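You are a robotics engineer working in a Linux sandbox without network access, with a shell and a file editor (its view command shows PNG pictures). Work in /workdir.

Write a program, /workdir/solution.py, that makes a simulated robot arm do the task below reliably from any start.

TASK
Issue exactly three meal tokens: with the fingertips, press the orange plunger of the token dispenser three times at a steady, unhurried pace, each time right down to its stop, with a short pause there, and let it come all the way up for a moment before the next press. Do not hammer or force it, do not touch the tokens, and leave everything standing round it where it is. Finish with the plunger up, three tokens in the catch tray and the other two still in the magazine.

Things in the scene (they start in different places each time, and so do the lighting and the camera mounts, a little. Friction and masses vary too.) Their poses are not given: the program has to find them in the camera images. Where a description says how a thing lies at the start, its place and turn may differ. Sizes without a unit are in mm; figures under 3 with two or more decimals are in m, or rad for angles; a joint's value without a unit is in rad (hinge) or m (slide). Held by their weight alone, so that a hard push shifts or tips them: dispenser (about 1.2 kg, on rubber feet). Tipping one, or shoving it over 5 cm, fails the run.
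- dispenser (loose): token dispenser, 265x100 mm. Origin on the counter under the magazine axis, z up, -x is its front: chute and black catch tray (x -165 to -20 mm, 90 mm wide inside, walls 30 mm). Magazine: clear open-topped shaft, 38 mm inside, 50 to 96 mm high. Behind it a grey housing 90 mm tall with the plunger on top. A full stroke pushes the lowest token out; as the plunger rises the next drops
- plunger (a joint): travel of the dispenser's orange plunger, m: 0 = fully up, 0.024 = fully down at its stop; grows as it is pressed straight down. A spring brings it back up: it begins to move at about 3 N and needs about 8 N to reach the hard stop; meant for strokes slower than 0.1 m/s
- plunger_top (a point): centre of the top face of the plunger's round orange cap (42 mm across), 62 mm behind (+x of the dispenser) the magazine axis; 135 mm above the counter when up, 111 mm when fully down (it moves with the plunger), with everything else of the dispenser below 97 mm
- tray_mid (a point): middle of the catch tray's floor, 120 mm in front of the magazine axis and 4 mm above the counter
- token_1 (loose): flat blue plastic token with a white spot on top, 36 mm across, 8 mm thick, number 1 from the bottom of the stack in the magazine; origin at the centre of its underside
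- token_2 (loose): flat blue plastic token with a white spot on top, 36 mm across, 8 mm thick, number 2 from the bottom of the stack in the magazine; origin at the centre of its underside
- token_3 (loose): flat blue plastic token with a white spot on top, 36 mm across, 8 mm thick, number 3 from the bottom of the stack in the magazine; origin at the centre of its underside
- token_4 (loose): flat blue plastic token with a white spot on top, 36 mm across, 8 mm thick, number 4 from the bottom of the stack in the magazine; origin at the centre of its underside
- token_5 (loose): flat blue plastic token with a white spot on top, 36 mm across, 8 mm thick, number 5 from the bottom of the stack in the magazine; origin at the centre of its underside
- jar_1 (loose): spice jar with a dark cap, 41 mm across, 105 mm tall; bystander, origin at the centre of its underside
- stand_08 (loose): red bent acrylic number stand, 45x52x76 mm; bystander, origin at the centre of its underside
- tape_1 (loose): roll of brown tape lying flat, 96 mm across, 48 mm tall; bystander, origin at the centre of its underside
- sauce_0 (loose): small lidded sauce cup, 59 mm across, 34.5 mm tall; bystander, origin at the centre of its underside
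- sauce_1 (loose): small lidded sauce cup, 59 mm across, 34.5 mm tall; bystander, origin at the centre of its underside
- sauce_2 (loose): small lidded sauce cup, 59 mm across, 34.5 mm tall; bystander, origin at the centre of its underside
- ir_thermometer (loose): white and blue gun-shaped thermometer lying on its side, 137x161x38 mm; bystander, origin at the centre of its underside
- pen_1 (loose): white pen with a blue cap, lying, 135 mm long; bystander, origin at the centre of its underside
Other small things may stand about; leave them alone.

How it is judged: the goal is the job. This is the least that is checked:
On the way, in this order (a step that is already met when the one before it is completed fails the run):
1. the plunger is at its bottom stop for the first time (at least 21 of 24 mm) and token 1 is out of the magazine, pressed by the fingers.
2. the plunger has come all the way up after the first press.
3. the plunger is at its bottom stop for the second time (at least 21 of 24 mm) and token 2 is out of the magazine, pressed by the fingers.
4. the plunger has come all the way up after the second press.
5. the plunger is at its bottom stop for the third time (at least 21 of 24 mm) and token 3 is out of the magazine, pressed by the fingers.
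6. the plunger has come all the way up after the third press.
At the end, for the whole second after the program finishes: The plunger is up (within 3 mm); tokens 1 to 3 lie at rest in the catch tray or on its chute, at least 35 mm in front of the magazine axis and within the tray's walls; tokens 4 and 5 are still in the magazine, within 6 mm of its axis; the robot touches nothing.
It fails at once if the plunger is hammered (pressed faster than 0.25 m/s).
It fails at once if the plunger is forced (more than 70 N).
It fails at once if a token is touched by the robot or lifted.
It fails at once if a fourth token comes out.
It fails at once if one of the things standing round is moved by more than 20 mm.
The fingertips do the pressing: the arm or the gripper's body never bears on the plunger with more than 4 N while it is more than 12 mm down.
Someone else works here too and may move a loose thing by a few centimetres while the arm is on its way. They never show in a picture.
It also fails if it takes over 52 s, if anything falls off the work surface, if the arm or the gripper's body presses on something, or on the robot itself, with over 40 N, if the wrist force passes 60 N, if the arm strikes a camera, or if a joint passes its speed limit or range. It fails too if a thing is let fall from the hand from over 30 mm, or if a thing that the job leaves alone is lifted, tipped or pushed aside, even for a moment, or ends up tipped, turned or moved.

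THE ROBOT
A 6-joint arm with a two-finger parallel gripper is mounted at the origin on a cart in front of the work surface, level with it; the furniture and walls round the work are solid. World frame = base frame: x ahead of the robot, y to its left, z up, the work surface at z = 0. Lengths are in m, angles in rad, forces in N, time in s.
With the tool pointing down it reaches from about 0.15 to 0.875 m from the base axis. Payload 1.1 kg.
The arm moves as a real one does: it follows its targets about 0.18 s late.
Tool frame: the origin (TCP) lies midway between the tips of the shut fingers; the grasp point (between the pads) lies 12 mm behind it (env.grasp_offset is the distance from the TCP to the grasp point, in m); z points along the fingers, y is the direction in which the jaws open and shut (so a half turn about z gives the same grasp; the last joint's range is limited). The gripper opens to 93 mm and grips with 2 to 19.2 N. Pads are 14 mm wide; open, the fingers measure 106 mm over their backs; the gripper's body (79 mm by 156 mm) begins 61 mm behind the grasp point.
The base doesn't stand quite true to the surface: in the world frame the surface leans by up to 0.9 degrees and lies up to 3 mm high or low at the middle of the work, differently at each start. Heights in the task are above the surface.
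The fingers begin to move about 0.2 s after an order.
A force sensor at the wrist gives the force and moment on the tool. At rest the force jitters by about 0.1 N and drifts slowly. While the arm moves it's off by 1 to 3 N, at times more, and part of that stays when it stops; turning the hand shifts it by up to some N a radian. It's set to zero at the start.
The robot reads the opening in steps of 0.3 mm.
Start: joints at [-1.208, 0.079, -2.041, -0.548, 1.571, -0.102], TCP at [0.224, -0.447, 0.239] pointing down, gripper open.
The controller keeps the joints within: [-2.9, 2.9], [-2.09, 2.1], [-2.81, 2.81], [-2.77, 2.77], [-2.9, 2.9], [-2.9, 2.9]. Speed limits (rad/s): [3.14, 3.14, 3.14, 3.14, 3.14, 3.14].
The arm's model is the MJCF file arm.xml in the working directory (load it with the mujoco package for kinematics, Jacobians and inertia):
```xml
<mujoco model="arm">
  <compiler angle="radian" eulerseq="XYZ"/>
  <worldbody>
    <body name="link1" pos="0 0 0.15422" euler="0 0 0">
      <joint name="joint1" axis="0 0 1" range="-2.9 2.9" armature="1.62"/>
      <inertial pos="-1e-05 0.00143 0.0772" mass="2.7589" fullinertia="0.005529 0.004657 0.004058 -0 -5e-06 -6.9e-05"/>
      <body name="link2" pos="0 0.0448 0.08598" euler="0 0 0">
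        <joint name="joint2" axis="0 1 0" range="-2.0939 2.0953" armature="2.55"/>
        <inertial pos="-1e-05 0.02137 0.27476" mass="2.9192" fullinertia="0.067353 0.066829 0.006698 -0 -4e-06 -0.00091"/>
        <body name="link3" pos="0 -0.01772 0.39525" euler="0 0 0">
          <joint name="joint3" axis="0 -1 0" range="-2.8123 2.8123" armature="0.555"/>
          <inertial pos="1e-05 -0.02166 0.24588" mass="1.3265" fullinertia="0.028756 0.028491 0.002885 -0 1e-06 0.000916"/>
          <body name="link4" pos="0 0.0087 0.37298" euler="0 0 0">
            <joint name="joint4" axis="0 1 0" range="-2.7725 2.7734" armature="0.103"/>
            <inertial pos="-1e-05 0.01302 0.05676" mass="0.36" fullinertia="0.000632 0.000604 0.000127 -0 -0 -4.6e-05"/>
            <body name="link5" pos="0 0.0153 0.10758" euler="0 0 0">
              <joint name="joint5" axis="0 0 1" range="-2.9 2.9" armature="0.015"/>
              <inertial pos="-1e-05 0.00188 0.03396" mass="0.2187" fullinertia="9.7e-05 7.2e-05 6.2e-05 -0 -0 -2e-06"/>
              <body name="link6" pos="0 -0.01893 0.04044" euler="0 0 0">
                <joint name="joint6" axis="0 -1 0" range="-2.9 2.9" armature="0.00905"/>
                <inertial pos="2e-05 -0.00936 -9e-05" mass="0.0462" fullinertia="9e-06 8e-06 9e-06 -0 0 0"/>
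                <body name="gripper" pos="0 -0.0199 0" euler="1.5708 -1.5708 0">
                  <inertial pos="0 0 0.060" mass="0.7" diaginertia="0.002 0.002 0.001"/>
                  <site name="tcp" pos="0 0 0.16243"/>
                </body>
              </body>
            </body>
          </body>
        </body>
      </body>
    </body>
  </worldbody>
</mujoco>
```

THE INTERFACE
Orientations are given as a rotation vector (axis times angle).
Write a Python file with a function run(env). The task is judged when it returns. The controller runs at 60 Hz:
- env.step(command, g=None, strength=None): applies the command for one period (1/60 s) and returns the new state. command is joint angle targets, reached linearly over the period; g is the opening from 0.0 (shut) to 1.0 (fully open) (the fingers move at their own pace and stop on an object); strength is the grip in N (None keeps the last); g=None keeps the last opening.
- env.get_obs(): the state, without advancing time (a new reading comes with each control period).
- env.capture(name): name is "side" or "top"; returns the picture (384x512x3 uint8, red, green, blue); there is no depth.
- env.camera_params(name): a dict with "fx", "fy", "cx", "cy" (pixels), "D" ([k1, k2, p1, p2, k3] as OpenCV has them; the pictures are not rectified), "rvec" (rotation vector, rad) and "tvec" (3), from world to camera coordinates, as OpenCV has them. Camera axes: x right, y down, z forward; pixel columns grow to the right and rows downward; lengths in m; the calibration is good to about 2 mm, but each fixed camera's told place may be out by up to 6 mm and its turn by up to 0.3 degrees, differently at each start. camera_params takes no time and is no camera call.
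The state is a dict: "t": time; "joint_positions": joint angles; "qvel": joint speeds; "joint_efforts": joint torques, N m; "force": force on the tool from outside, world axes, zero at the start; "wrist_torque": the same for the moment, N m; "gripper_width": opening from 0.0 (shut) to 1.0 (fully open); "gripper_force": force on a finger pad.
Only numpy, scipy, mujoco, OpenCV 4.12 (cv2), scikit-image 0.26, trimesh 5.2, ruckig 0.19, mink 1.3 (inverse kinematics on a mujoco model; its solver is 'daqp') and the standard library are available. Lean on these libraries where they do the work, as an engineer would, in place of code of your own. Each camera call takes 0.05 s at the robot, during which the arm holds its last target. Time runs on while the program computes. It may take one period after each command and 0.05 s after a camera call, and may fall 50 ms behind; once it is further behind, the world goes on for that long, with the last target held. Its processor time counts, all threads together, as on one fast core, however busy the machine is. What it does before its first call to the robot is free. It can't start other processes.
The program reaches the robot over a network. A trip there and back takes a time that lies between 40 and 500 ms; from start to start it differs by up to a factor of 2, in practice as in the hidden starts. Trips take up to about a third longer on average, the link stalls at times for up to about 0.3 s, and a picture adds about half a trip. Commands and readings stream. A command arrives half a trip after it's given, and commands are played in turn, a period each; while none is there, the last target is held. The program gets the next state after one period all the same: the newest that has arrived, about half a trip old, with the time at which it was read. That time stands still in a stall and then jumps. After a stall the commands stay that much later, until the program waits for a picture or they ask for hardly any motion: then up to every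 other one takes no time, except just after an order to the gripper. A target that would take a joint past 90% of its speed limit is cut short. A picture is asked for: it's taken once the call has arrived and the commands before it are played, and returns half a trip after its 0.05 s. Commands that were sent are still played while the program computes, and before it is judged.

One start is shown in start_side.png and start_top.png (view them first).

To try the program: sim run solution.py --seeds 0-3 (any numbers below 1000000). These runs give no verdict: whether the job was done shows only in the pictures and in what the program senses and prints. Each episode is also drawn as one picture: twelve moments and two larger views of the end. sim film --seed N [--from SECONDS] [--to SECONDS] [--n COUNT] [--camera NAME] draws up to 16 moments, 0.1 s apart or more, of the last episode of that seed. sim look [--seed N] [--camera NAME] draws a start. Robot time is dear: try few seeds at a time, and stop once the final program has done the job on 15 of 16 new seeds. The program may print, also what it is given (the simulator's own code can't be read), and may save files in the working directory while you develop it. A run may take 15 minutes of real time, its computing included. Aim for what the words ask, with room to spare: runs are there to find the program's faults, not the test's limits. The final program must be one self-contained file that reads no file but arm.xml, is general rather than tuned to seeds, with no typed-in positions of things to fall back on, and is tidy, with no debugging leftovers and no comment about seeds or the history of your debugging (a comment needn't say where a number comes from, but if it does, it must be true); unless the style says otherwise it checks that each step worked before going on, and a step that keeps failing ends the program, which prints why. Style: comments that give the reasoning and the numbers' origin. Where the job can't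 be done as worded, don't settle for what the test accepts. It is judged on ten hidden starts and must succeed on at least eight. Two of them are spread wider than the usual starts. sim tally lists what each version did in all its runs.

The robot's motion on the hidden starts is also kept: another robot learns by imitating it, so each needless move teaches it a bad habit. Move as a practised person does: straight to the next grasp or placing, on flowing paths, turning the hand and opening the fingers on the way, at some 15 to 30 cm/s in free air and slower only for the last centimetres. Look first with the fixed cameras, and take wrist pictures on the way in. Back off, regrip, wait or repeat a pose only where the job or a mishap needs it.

View /workdir/start_side.png

View /workdir/start_top.png

```bash
cd /workdir; ls -la; cat arm.xml; sim --help; sim run --help; sim look --help; sim film --help; nproc
```

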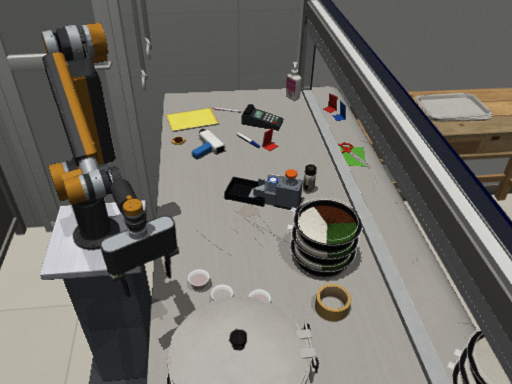

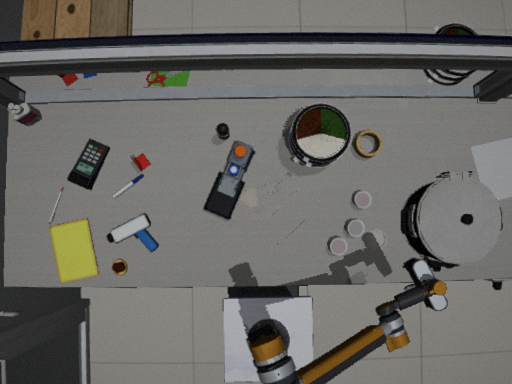

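```text
total 644
drwxr-xr-x  3 agent agent   4096 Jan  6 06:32 .
drwxr-xr-x 23 root  root    4096 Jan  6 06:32 ..
-rw-r--r--  1 agent agent   2072 Jan  1  1970 arm.xml
drwxr-xr-x  2 agent agent   4096 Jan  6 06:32 pics
-rw-r--r--  1 agent agent 313515 Jan  1  1970 start_side.png
-rw-r--r--  1 agent agent 326369 Jan  1  1970 start_top.png
<mujoco model="arm">
  <compiler angle="radian" eulerseq="XYZ"/>
  <worldbody>
    <body name="link1" pos="0 0 0.15422" euler="0 0 0">
      <joint name="joint1" axis="0 0 1" range="-2.9 2.9" armature="1.62"/>
      <inertial pos="-1e-05 0.00143 0.0772" mass="2.7589" fullinertia="0.005529 0.004657 0.004058 -0 -5e-06 -6.9e-05"/>
      <body name="link2" pos="0 0.0448 0.08598" euler="0 0 0">
        <joint name="joint2" axis="0 1 0" range="-2.0939 2.0953" armature="2.55"/>
        <inertial pos="-1e-05 0.02137 0.27476" mass="2.9192" fullinertia="0.067353 0.066829 0.006698 -0 -4e-06 -0.00091"/>
        <body name="link3" pos="0 -0.01772 0.39525" euler="0 0 0">
          <joint name="joint3" axis="0 -1 0" range="-2.8123 2.8123" armature="0.555"/>
          <inertial pos="1e-05 -0.02166 0.24588" mass="1.3265" fullinertia="0.028756 0.028491 0.002885 -0 1e-06 0.000916"/>
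          <body name="link4" pos="0 0.0087 0.37298" euler="0 0 0">
            <joint name="joint4" axis="0 1 0" range="-2.7725 2.7734" armature="0.103"/>
            <inertial pos="-1e-05 0.01302 0.05676" mass="0.36" fullinertia="0.000632 0.000604 0.000127 -0 -0 -4.6e-05"/>
            <body name="link5" pos="0 0.0153 0.10758" euler="0 0 0">
              <joint name="joint5" axis="0 0 1" range="-2.9 2.9" armature="0.015"/>
              <inertial pos="-1e-05 0.00188 0.03396" mass="0.2187" fullinertia="9.7e-05 7.2e-05 6.2e-05 -0 -0 -2e-06"/>
              <body name="link6" pos="0 -0.01893 0.04044" euler="0 0 0">
                <joint name="joint6" axis="0 -1 0" range="-2.9 2.9" armature="0.00905"/>
                <inertial pos="2e-05 -0.00936 -9e-05" mass="0.0462" fullinertia="9e-06 8e-06 9e-06 -0 0 0"/>
                <body name="gripper" pos="0 -0.0199 0" euler="1.5708 -1.5708 0">
                  <inertial pos="0 0 0.060" mass="0.7" diaginertia="0.002 0.002 0.001"/>
                  <site name="tcp" pos="0 0 0.16243"/>
                </body>
              </body>
            </body>
          </body>
        </body>
      </body>
    </body>
  </worldbody>
</mujoco>usage: sim [-h] {run,look,film,tally} ...

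positional arguments:
  {run,look,film,tally}

options:
  -h, --help            show this help message and exit
usage: sim run [-h] [--seeds SEEDS] [--film] program

positional arguments:
  program

options:
  -h, --help     show this help message and exit
  --seeds SEEDS
  --film
usage: sim look [-h] [--seed SEED] [--camera CAMERA]

options:
  -h, --help       show this help message and exit
  --seed SEED
  --camera CAMERA
usage: sim film [-h] [--seed SEED] [--from START] [--to STOP] [--n N]
                [--camera CAMERA]

options:
  -h, --help       show this help message and exit
  --seed SEED
  --from START
  --to STOP
  --n N
  --camera CAMERA
4
```

```bash
cd /workdir; for s in 1 2 3 4 5 6; do sim look --seed $s; done; ls -la pics; sim tally
```

```text
picture: /workdir/pics/look_1.png
picture: /workdir/pics/look_2.png
picture: /workdir/pics/look_3.png
picture: /workdir/pics/look_4.png
picture: /workdir/pics/look_5.png
picture: /workdir/pics/look_6.png
total 1836
drwxr-xr-x 2 agent agent   4096 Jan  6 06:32 .
drwxr-xr-x 3 agent agent   4096 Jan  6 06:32 ..
-rw-r--r-- 1 agent agent 310948 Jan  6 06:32 look_1.png
-rw-r--r-- 1 agent agent 313819 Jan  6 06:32 look_2.png
-rw-r--r-- 1 agent agent 309272 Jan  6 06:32 look_3.png
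-rw-r--r-- 1 agent agent 306370 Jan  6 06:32 look_4.png
-rw-r--r-- 1 agent agent 314664 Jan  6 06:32 look_5.png
-rw-r--r-- 1 agent agent 310593 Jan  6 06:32 look_6.png
no runs yet
```

```bash
cd /workdir; for s in 1 2 3 4 5 6; do cp pics/look_$s.png /tmp/side_$s.png; sim look --seed $s --camera top; done; ls pics; python -c "
import cv2,numpy as np,glob
fs=sorted(glob.glob('pics/*'));print(fs,[cv2.imread(f).shape for f in fs])
"
```

```text
picture: /workdir/pics/look_7.png
picture: /workdir/pics/look_8.png
picture: /workdir/pics/look_9.png
picture: /workdir/pics/look_10.png
picture: /workdir/pics/look_11.png
picture: /workdir/pics/look_12.png
look_1.png
look_10.png
look_11.png
look_12.png
look_2.png
look_3.png
look_4.png
look_5.png
look_6.png
look_7.png
look_8.png
look_9.png
['pics/look_1.png', 'pics/look_10.png', 'pics/look_11.png', 'pics/look_12.png', 'pics/look_2.png', 'pics/look_3.png', 'pics/look_4.png', 'pics/look_5.png', 'pics/look_6.png', 'pics/look_7.png', 'pics/look_8.png', 'pics/look_9.png'] [(384, 512, 3), (384, 512, 3), (384, 512, 3), (384, 512, 3), (384, 512, 3), (384, 512, 3), (384, 512, 3), (384, 512, 3), (384, 512, 3), (384, 512, 3), (384, 512, 3), (384, 512, 3)]
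```

```bash
cd /workdir; python -c "
import cv2,numpy as np
r=lambda i:cv2.imread(f'pics/look_{i}.png')
cv2.imwrite('/tmp/a.png',np.vstack([np.hstack([r(i) for i in (1,2,3)]),np.hstack([r(i) for i in (7,8,9)]),np.hstack([r(i) for i in (4,5,6)]),np.hstack([r(i) for i in (10,11,12)])]))
"
```

View /tmp/a.png

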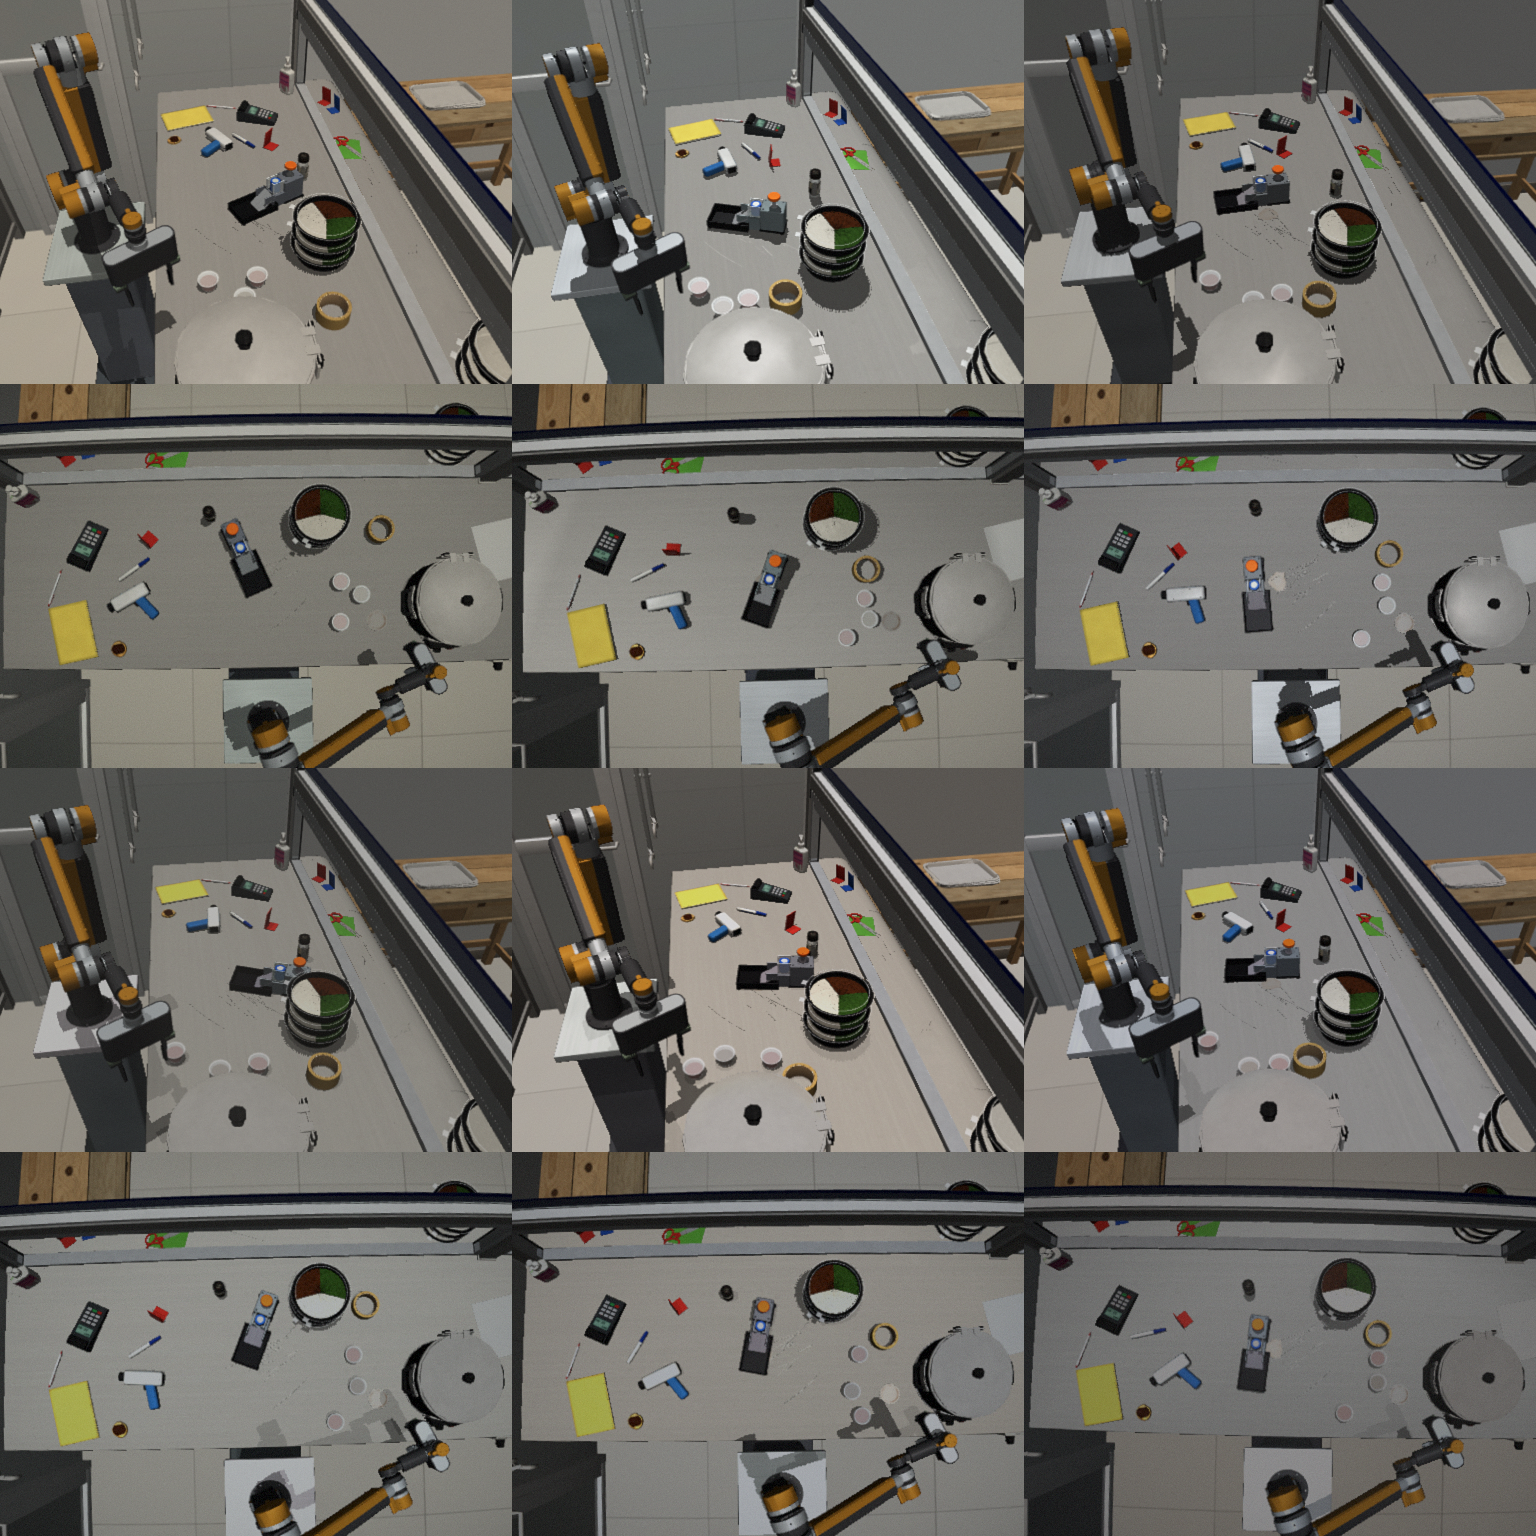

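```bash
cd /workdir; mkdir -p dev; cat > dev/cap.py <<'E'
import numpy as np, pickle, time, os
def run(env):
    d={}
    o=env.get_obs(); print(o, env.grasp_offset)
    for c in ('top','side'):
        d[c]=env.capture(c); d[c+'_p']=env.camera_params(c); print(env.get_obs()['t'])
    print(d['top_p'],d['side_p'])
    n=len([f for f in os.listdir('dev') if f.endswith('.pkl')])
    pickle.dump(d,open('dev/cap_%d.pkl'%int(abs(d['top_p']['tvec'][0])*1e6),'wb'))
E
sim run dev/cap.py --seeds 1-4; ls dev pics
```

```text
seed 1: ran (1.66 s)
  peaks (forces smoothed over 0.04 s; joint_speed as a share of its limit): {'wrist_N': 0.01, 'joint_speed': 0.0}
  printed:
    {'t': 0.0, 'joint_positions': array([-1.20830658,  0.07925195, -2.04053847, -0.5476212 ,  1.57079421,
           -0.10229941]), 'qvel': array([-1.82190942e-04, -7.44568276e-05, -8.53434310e-04, -8.44896493e-04,
            1.79615412e-04,  3.37496905e-04]), 'joint_efforts': array([ 1.21174863e-01, -9.85919228e+00,  9.55789719e+00, -1.67119830e+00,
            1.47932216e-02,  9.57827169e-03]), 'force': array([0., 0., 0.]), 'wrist_torque': array([0.00605354, 0.00403546, 0.00228104]), 'gripper_force': 0.0, 'gripper_width': 0.9988079896907216} 0.0115
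    0.1333
    0.325
    {'fx': 481.3324491521022, 'fy': 481.3324491521022, 'cx': 256.838479210028, 'cy': 187.16374814792442, 'D': array([-0.126557,  0.      ,  0.      ,  0.      ,  0.      ]), 'rvec': array([ 2.16758667, -2.20933097,  0.08084276]), 'tvec': array([0.04755824, 0.52805362, 1.69512108])} {'fx': 457.7906361563205, 'fy': 457.7906361563205, 'cx': 255.6960545707103, 'cy': 194.47102447234658, 'D': array([-0.04468153,  0.        ,  0.        ,  0.        ,  0.        ]), 'rvec': array([ 2.27548131, -0.19284536,  0.05917229]), 'tvec': array([-0.52698598,  0.1426793 ,  1.50588147])}
seed 2: ran (1.74 s)
  peaks (forces smoothed over 0.04 s; joint_speed as a share of its limit): {'wrist_N': 0.02, 'joint_speed': 0.0}
  printed:
    {'t': 0.0, 'joint_positions': array([-1.20829306,  0.07924709, -2.04170504, -0.54761883,  1.57080586,
           -0.10229822]), 'qvel': array([-0.000273  , -0.00023393,  0.00045997, -0.00056096,  0.00024695,
           -0.00035028]), 'joint_efforts': array([-7.32011577e-02, -9.79349465e+00,  8.54543904e+00, -1.67551343e+00,
           -6.76309630e-03, -7.46818014e-03]), 'force': array([0., 0., 0.]), 'wrist_torque': array([-9.29287269e-05,  8.79447293e-04,  6.63185445e-04]), 'gripper_force': 0.0, 'gripper_width': 0.9988079896907216} 0.0115
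    0.225
    0.4
    {'fx': 481.3324491521022, 'fy': 481.3324491521022, 'cx': 256.838479210028, 'cy': 187.16374814792442, 'D': array([-0.126557,  0.      ,  0.      ,  0.      ,  0.      ]), 'rvec': array([ 2.1295011 , -2.19464174,  0.09429072]), 'tvec': array([0.05857893, 0.54578461, 1.70617653])} {'fx': 457.7906361563205, 'fy': 457.7906361563205, 'cx': 255.6960545707103, 'cy': 194.47102447234658, 'D': array([-0.04468153,  0.        ,  0.        ,  0.        ,  0.        ]), 'rvec': array([ 2.22634122, -0.19381128,  0.07769232]), 'tvec': array([-0.53742337,  0.18787182,  1.49216187])}
seed 3: ran (1.67 s)
  peaks (forces smoothed over 0.04 s; joint_speed as a share of its limit): {'wrist_N': 0.02, 'joint_speed': 0.0}
  printed:
    {'t': 0.0, 'joint_positions': array([-1.20829036,  0.07925359, -2.04170059, -0.54762207,  1.57081563,
           -0.10229975]), 'qvel': array([-3.65066255e-04,  2.17121584e-04,  2.84592471e-05, -5.72610720e-04,
           -5.13352090e-04, -5.51834259e-04]), 'joint_efforts': array([-1.46980530e-01, -9.94086600e+00,  8.49480268e+00, -1.65755414e+00,
           -7.69151342e-03, -1.67164200e-03]), 'force': array([0., 0., 0.]), 'wrist_torque': array([-0.00476562,  0.00074643,  0.00363295]), 'gripper_force': 0.0, 'gripper_width': 0.9988079896907216} 0.0115
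    0.1417
    0.3333
    {'fx': 481.3324491521022, 'fy': 481.3324491521022, 'cx': 256.838479210028, 'cy': 187.16374814792442, 'D': array([-0.126557,  0.      ,  0.      ,  0.      ,  0.      ]), 'rvec': array([ 2.15201954, -2.17966237,  0.1041071 ]), 'tvec': array([0.04649629, 0.54060206, 1.69797459])} {'fx': 457.7906361563205, 'fy': 457.7906361563205, 'cx': 255.6960545707103, 'cy': 194.47102447234658, 'D': array([-0.04468153,  0.        ,  0.        ,  0.        ,  0.        ]), 'rvec': array([ 2.24992673, -0.1555283 ,  0.12480331]), 'tvec': array([-0.53987667,  0.13360904,  1.48522948])}
seed 4: ran (1.62 s)
  peaks (forces smoothed over 0.04 s; joint_speed as a share of its limit): {'wrist_N': 0.01, 'joint_speed': 0.0}
  printed:
    {'t': 0.0, 'joint_positions': array([-1.20830484,  0.07925431, -2.04053805, -0.54762133,  1.57079652,
           -0.10229996]), 'qvel': array([ 1.56509526e-05,  2.68063664e-04, -6.57129321e-04, -6.98826269e-05,
           -1.84396244e-04,  2.24258829e-04]), 'joint_efforts': array([ 9.78893760e-02, -9.91654250e+00,  9.53568468e+00, -1.66722836e+00,
           -6.39668387e-03, -5.55759198e-03]), 'force': array([0., 0., 0.]), 'wrist_torque': array([ 0.00084538, -0.00158115,  0.007399  ]), 'gripper_force': 0.0, 'gripper_width': 0.9988079896907216} 0.0115
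    0.1333
    0.2833
    {'fx': 481.3324491521022, 'fy': 481.3324491521022, 'cx': 256.838479210028, 'cy': 187.16374814792442, 'D': array([-0.126557,  0.      ,  0.      ,  0.      ,  0.      ]), 'rvec': array([ 2.14154214, -2.21227506,  0.11123027]), 'tvec': array([0.04992074, 0.56516612, 1.68125472])} {'fx': 457.7906361563205, 'fy': 457.7906361563205, 'cx': 255.6960545707103, 'cy': 194.47102447234658, 'D': array([-0.04468153,  0.        ,  0.        ,  0.        ,  0.        ]), 'rvec': array([ 2.26201235, -0.17498209,  0.09280508]), 'tvec': array([-0.54209753,  0.1589054 ,  1.49659797])}
4 run
dev:
cap.py
cap_46496.pkl
cap_47558.pkl
cap_49920.pkl
cap_58578.pkl

pics:
look_1.png
look_10.png
look_11.png
look_12.png
look_2.png
look_3.png
look_4.png
look_5.png
look_6.png
look_7.png
look_8.png
look_9.png
```

```bash
cd /workdir; cat > dev/geo.py <<'E'
import pickle,glob,cv2,numpy as np
def ray(p,uv):
    K=np.array([[p['fx'],0,p['cx']],[0,p['fy'],p['cy']],[0,0,1]])
    n=cv2.undistortPoints(np.array([[uv]],float),K,p['D'])[0,0]
    R=cv2.Rodrigues(p['rvec'])[0]; return -R.T@p['tvec'], R.T@np.r_[n,1]
def at(p,uv,z):
    o,d=ray(p,uv); return o+d*(z-o[2])/d[2]
def tri(d,a,b):
    A=np.zeros((3,3));B=np.zeros(3)
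    for c,uv in (('top',a),('side',b)):
        o,v=ray(d[c+'_p'],uv); v/=np.linalg.norm(v); P=np.eye(3)-np.outer(v,v);A+=P;B+=P@o
    return np.linalg.solve(A,B)
def proj(p,X):
    K=np.array([[p['fx'],0,p['cx']],[0,p['fy'],p['cy']],[0,0,1]])
    return cv2.projectPoints(np.array(X,float).reshape(-1,3),p['rvec'],p['tvec'],K,p['D'])[0][:,0]
E
cd dev; python -c "
from geo import *
d=pickle.load(open('cap_47558.pkl','rb'))
print(ray(d['top_p'],(0,0))[0],ray(d['side_p'],(0,0))[0])
print('cap',tri(d,(232,145),(290,166)))
print('bowl',tri(d,(320,130),(326,217)))
print('pot knob',tri(d,(467,216),(244,338)))
for u in [(404,216),(420,216),(460,262),(460,172),(502,216)]: print(at(d['top_p'],u,.28))
print(at(d['top_p'],(320,130),.17),at(d['top_p'],(291,130),.17))
rows=[]
for f in sorted(glob.glob('cap*.pkl')):
  d=pickle.load(open(f,'rb'))
  r=[]
  for c in ('top','side'):
    u,v=proj(d[c+'_p'],[.47,.03,.08])[0].astype(int)
    r.append(cv2.resize(d[c][v-60:v+60,u-60:u+60,::-1],None,fx=4,fy=4,interpolation=cv2.INTER_NEAREST))
  rows.append(np.vstack(r))
cv2.imwrite('/tmp/a.png',np.hstack(rows))
d=pickle.load(open('cap_47558.pkl','rb'))
cv2.imwrite('/tmp/b.png',cv2.resize(np.vstack([d['top'],d['side']])[...,::-1],None,fx=2.3,fy=2.3,interpolation=cv2.INTER_CUBIC))
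"
```

View /tmp/a.png

View /tmp/b.png

```text
[0.41071622 0.04679452 1.72732751] [ 0.37685131 -1.12048666  1.08085306]
cap [0.67182112 0.11888948 0.11150596]
bowl [ 0.71422279 -0.17831843  0.13754879]
pot knob [ 0.41299669 -0.61537518  0.26418448]
[ 0.41432209 -0.40724495  0.28      ]
[ 0.41310344 -0.45744425  0.28      ]
[ 0.26874341 -0.58016515  0.28      ]
[ 0.545954   -0.59170495  0.28      ]
[ 0.40613487 -0.72400257  0.28      ]
[ 0.70264538 -0.17277003  0.17      ] [ 0.70410819 -0.07730537  0.17      ]
```

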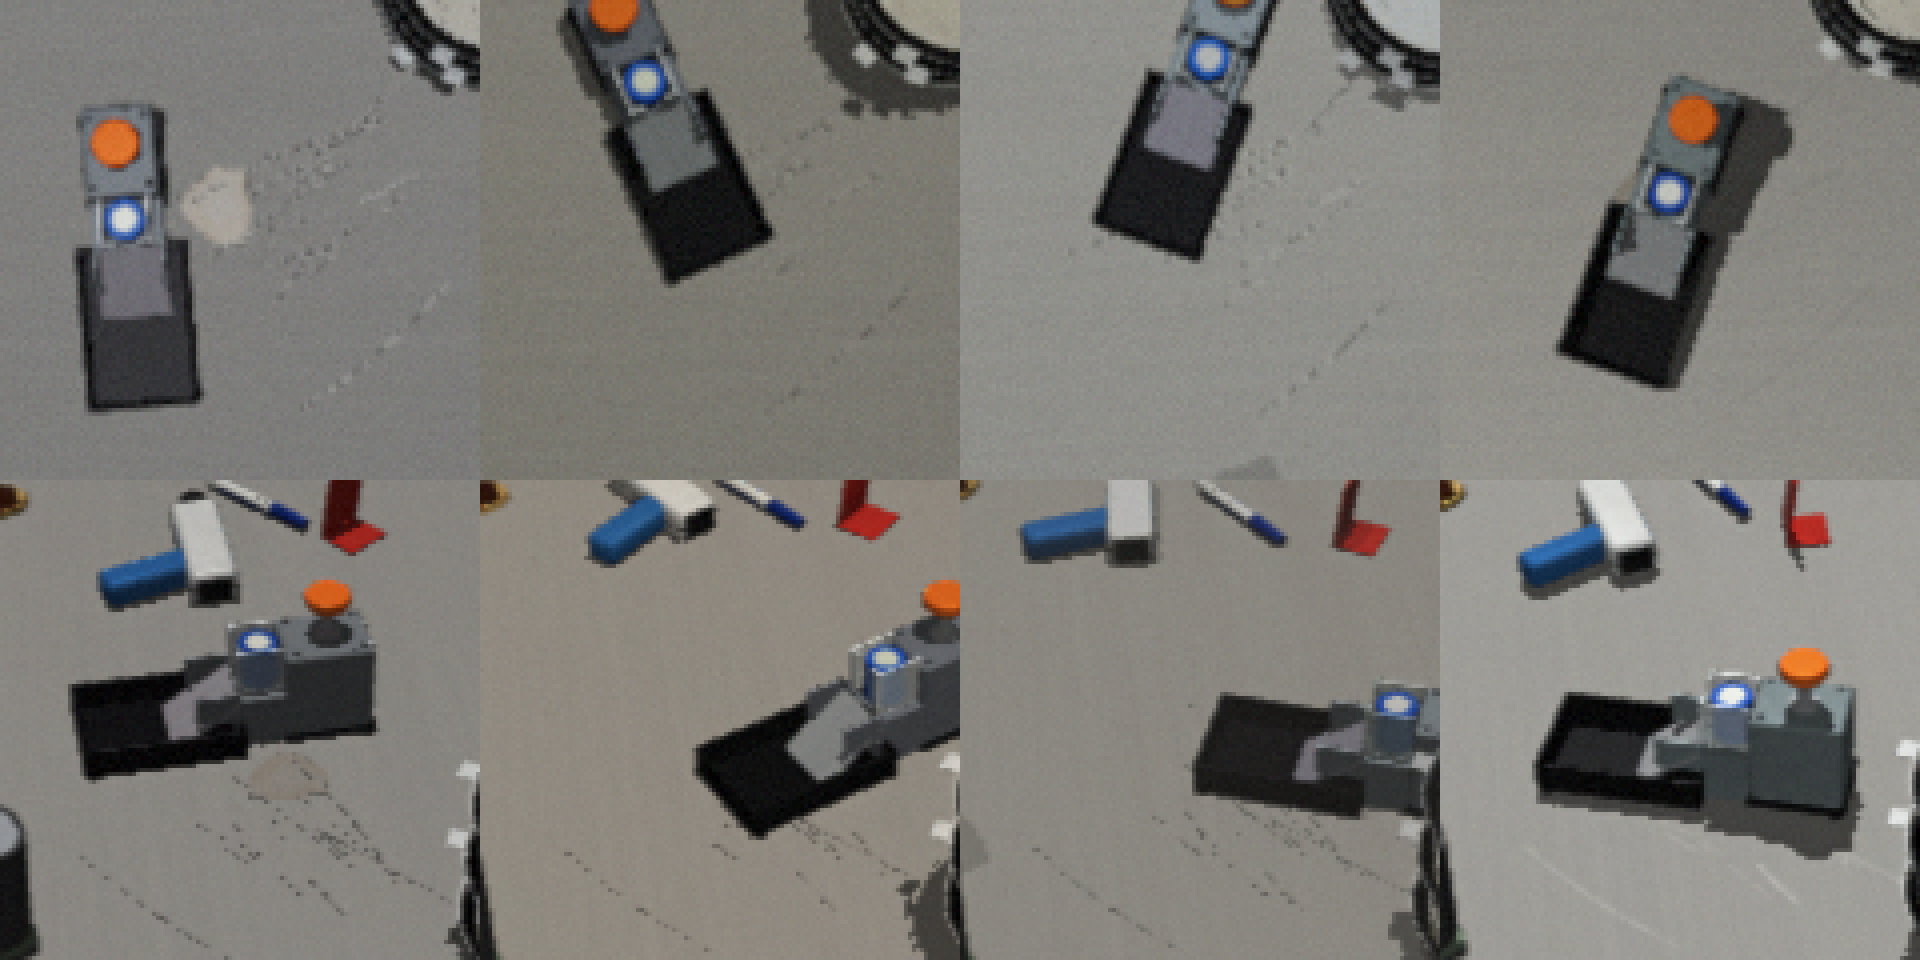

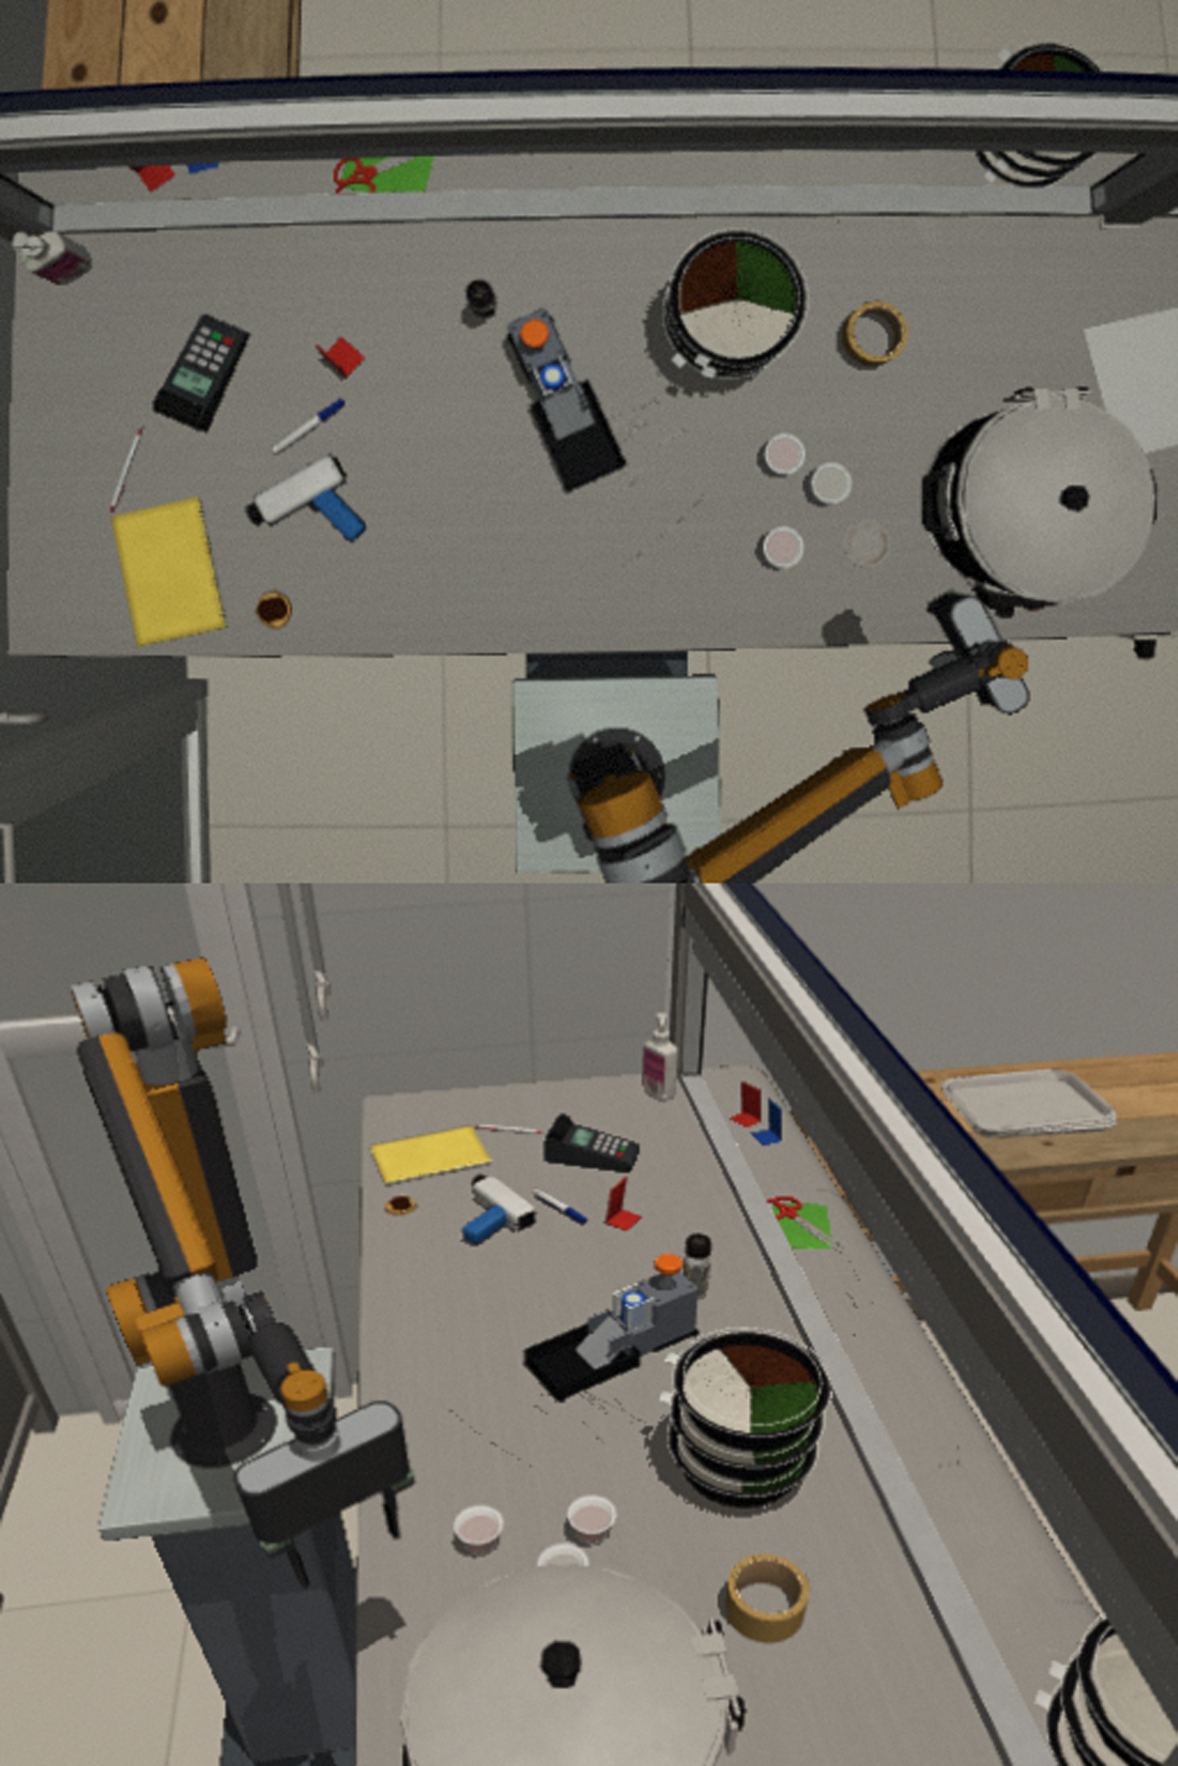

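```bash
cd /workdir; cat > dev/exp.py <<'E'
import numpy as np, pickle, cv2, mujoco, mink
from scipy.spatial.transform import Rotation as Rot
M=mujoco.MjModel.from_xml_path('arm.xml'); D=mujoco.MjData(M)
def fk(q):
    D.qpos[:]=q; mujoco.mj_kinematics(M,D); return D.site_xpos[0].copy(), D.site_xmat[0].reshape(3,3).copy()
def ik(q,p,R):
    q=q.copy()
    for _ in range(3):
        a,B=fk(q); mujoco.mj_comPos(M,D); J=np.zeros((6,6)); mujoco.mj_jacSite(M,D,J[:3],J[3:],0)
        q+=np.linalg.solve(J,np.r_[p-a,Rot.from_matrix(R@B.T).as_rotvec()])
    return q
def at(p,uv,z):
    K=np.array([[p['fx'],0,p['cx']],[0,p['fy'],p['cy']],[0,0,1]])
    n=cv2.undistortPoints(np.array([[uv]],float),K,p['D'])[0,0]
    R=cv2.Rodrigues(p['rvec'])[0]; o,d=-R.T@p['tvec'], R.T@np.r_[n,1]
    return o+d*(z-o[2])/d[2]
def cap(im,p):
    h=cv2.cvtColor(im,cv2.COLOR_RGB2HSV)
    m=cv2.inRange(h,(5,160,110),(17,255,255))
    n,l,s,c=cv2.connectedComponentsWithStats(m)
    b=[(s[i,4],at(p,c[i],.135)) for i in range(1,n) if 30<s[i,4]<200]
    b=[x for x in b if .45<x[1][0]<.8 and -.08<x[1][1]<.3]
    print(b); return max(b,key=lambda x:x[0])[1]
def run(env):
    L=[];I=[];P={c:env.camera_params(c) for c in('top','side')}
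    def snap(c):
        im=env.capture(c); o=env.get_obs(); I.append((c,im,o['t'],o['joint_positions'])); return im
    a=cap(snap('top'),P['top']); b=cap(snap('side'),P['side'])
    S={'q':env.get_obs()['joint_positions']}; p0,R0=fk(S['q']); S['p']=p0; print(R0)
    def go(p,R):
        S['q']=ik(S['q'],p,R);S['p']=p;o=env.step(S['q'],g=0.0)
        L.append(np.r_[o['t'],p,fk(o['joint_positions'])[0],o['force'],o['wrist_torque'],o['gripper_width']]); return o
    h=a+[0,0,.035]; dy=np.arctan2(h[1],h[0])-np.arctan2(p0[1],p0[0])
    for s in np.linspace(0,1,220):
        u=s**3*(10-15*s+6*s*s); R=Rot.from_rotvec([0,0,dy*u*.5]).as_matrix()@R0
        go(p0+(h-p0)*u,R)
    for _ in range(20):o=go(h,R)
    c=cap(snap('side'),P['side']); snap('top')
    h=h+(c-b)
    p1=S['p']
    for s in np.linspace(0,1,40): o=go(p1+(h-p1)*s*s*(3-2*s),R)
    for v in (.008,.02):
        f0=o['force'][2]
        while S['p'][2]>.098:
            o=go(S['p']-[0,0,v/60],R)
            if v==.008 and o['force'][2]-f0>13: break
            if v>.008 and S['p'][2]<zb: break
        zb=S['p'][2]
        for _ in range(40):o=go(S['p'],R)
        snap('side')
        p1=S['p'];h[2]=.145
        for s in np.linspace(0,1,60): o=go(p1+(h-p1)*s*s*(3-2*s),R)
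        for _ in range(30):o=go(S['p'],R)
        snap('side');snap('top')
    pickle.dump((np.array(L),I,P),open('dev/exp_%d.pkl'%int(abs(P['top']['tvec'][0])*1e6),'wb'))
E
sim run dev/exp.py --seeds 1-2
```

```text
seed 1: ran (22.27 s)
  peaks (forces smoothed over 0.04 s; joint_speed as a share of its limit): {'wrist_N': 19.6, 'joint_speed': 0.25}
  printed:
    [(np.int32(109), array([0.66517286, 0.11850914, 0.135     ]))]
    [(np.int32(81), array([0.67138615, 0.09456385, 0.135     ]))]
    [[ 4.48233543e-01 -8.93916363e-01 -4.75861254e-04]
     [-8.93915489e-01 -4.48233774e-01  1.25773893e-03]
     [-1.33761050e-03 -1.38381031e-04 -9.99999096e-01]]
    [(np.int32(79), array([0.6717138 , 0.09414081, 0.135     ]))]
seed 2: ran (22.16 s)
  peaks (forces smoothed over 0.04 s; joint_speed as a share of its limit): {'wrist_N': 24.27, 'joint_speed': 0.21}
  printed:
    [(np.int32(108), array([0.57220872, 0.0185334 , 0.135     ]))]
    [(np.int32(91), array([0.56954733, 0.01867891, 0.135     ]))]
    [[ 4.48236843e-01 -8.93914396e-01 -8.85881421e-04]
     [-8.93911273e-01 -4.48237635e-01  2.37873258e-03]
     [-2.52346869e-03 -2.74336195e-04 -9.99996778e-01]]
    [(np.int32(92), array([0.56902559, 0.01850648, 0.135     ]))]
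seed 1 drawn, picture: /workdir/pics/film_6_1.png
seed 2 drawn, picture: /workdir/pics/film_6_2.png
2 run
```

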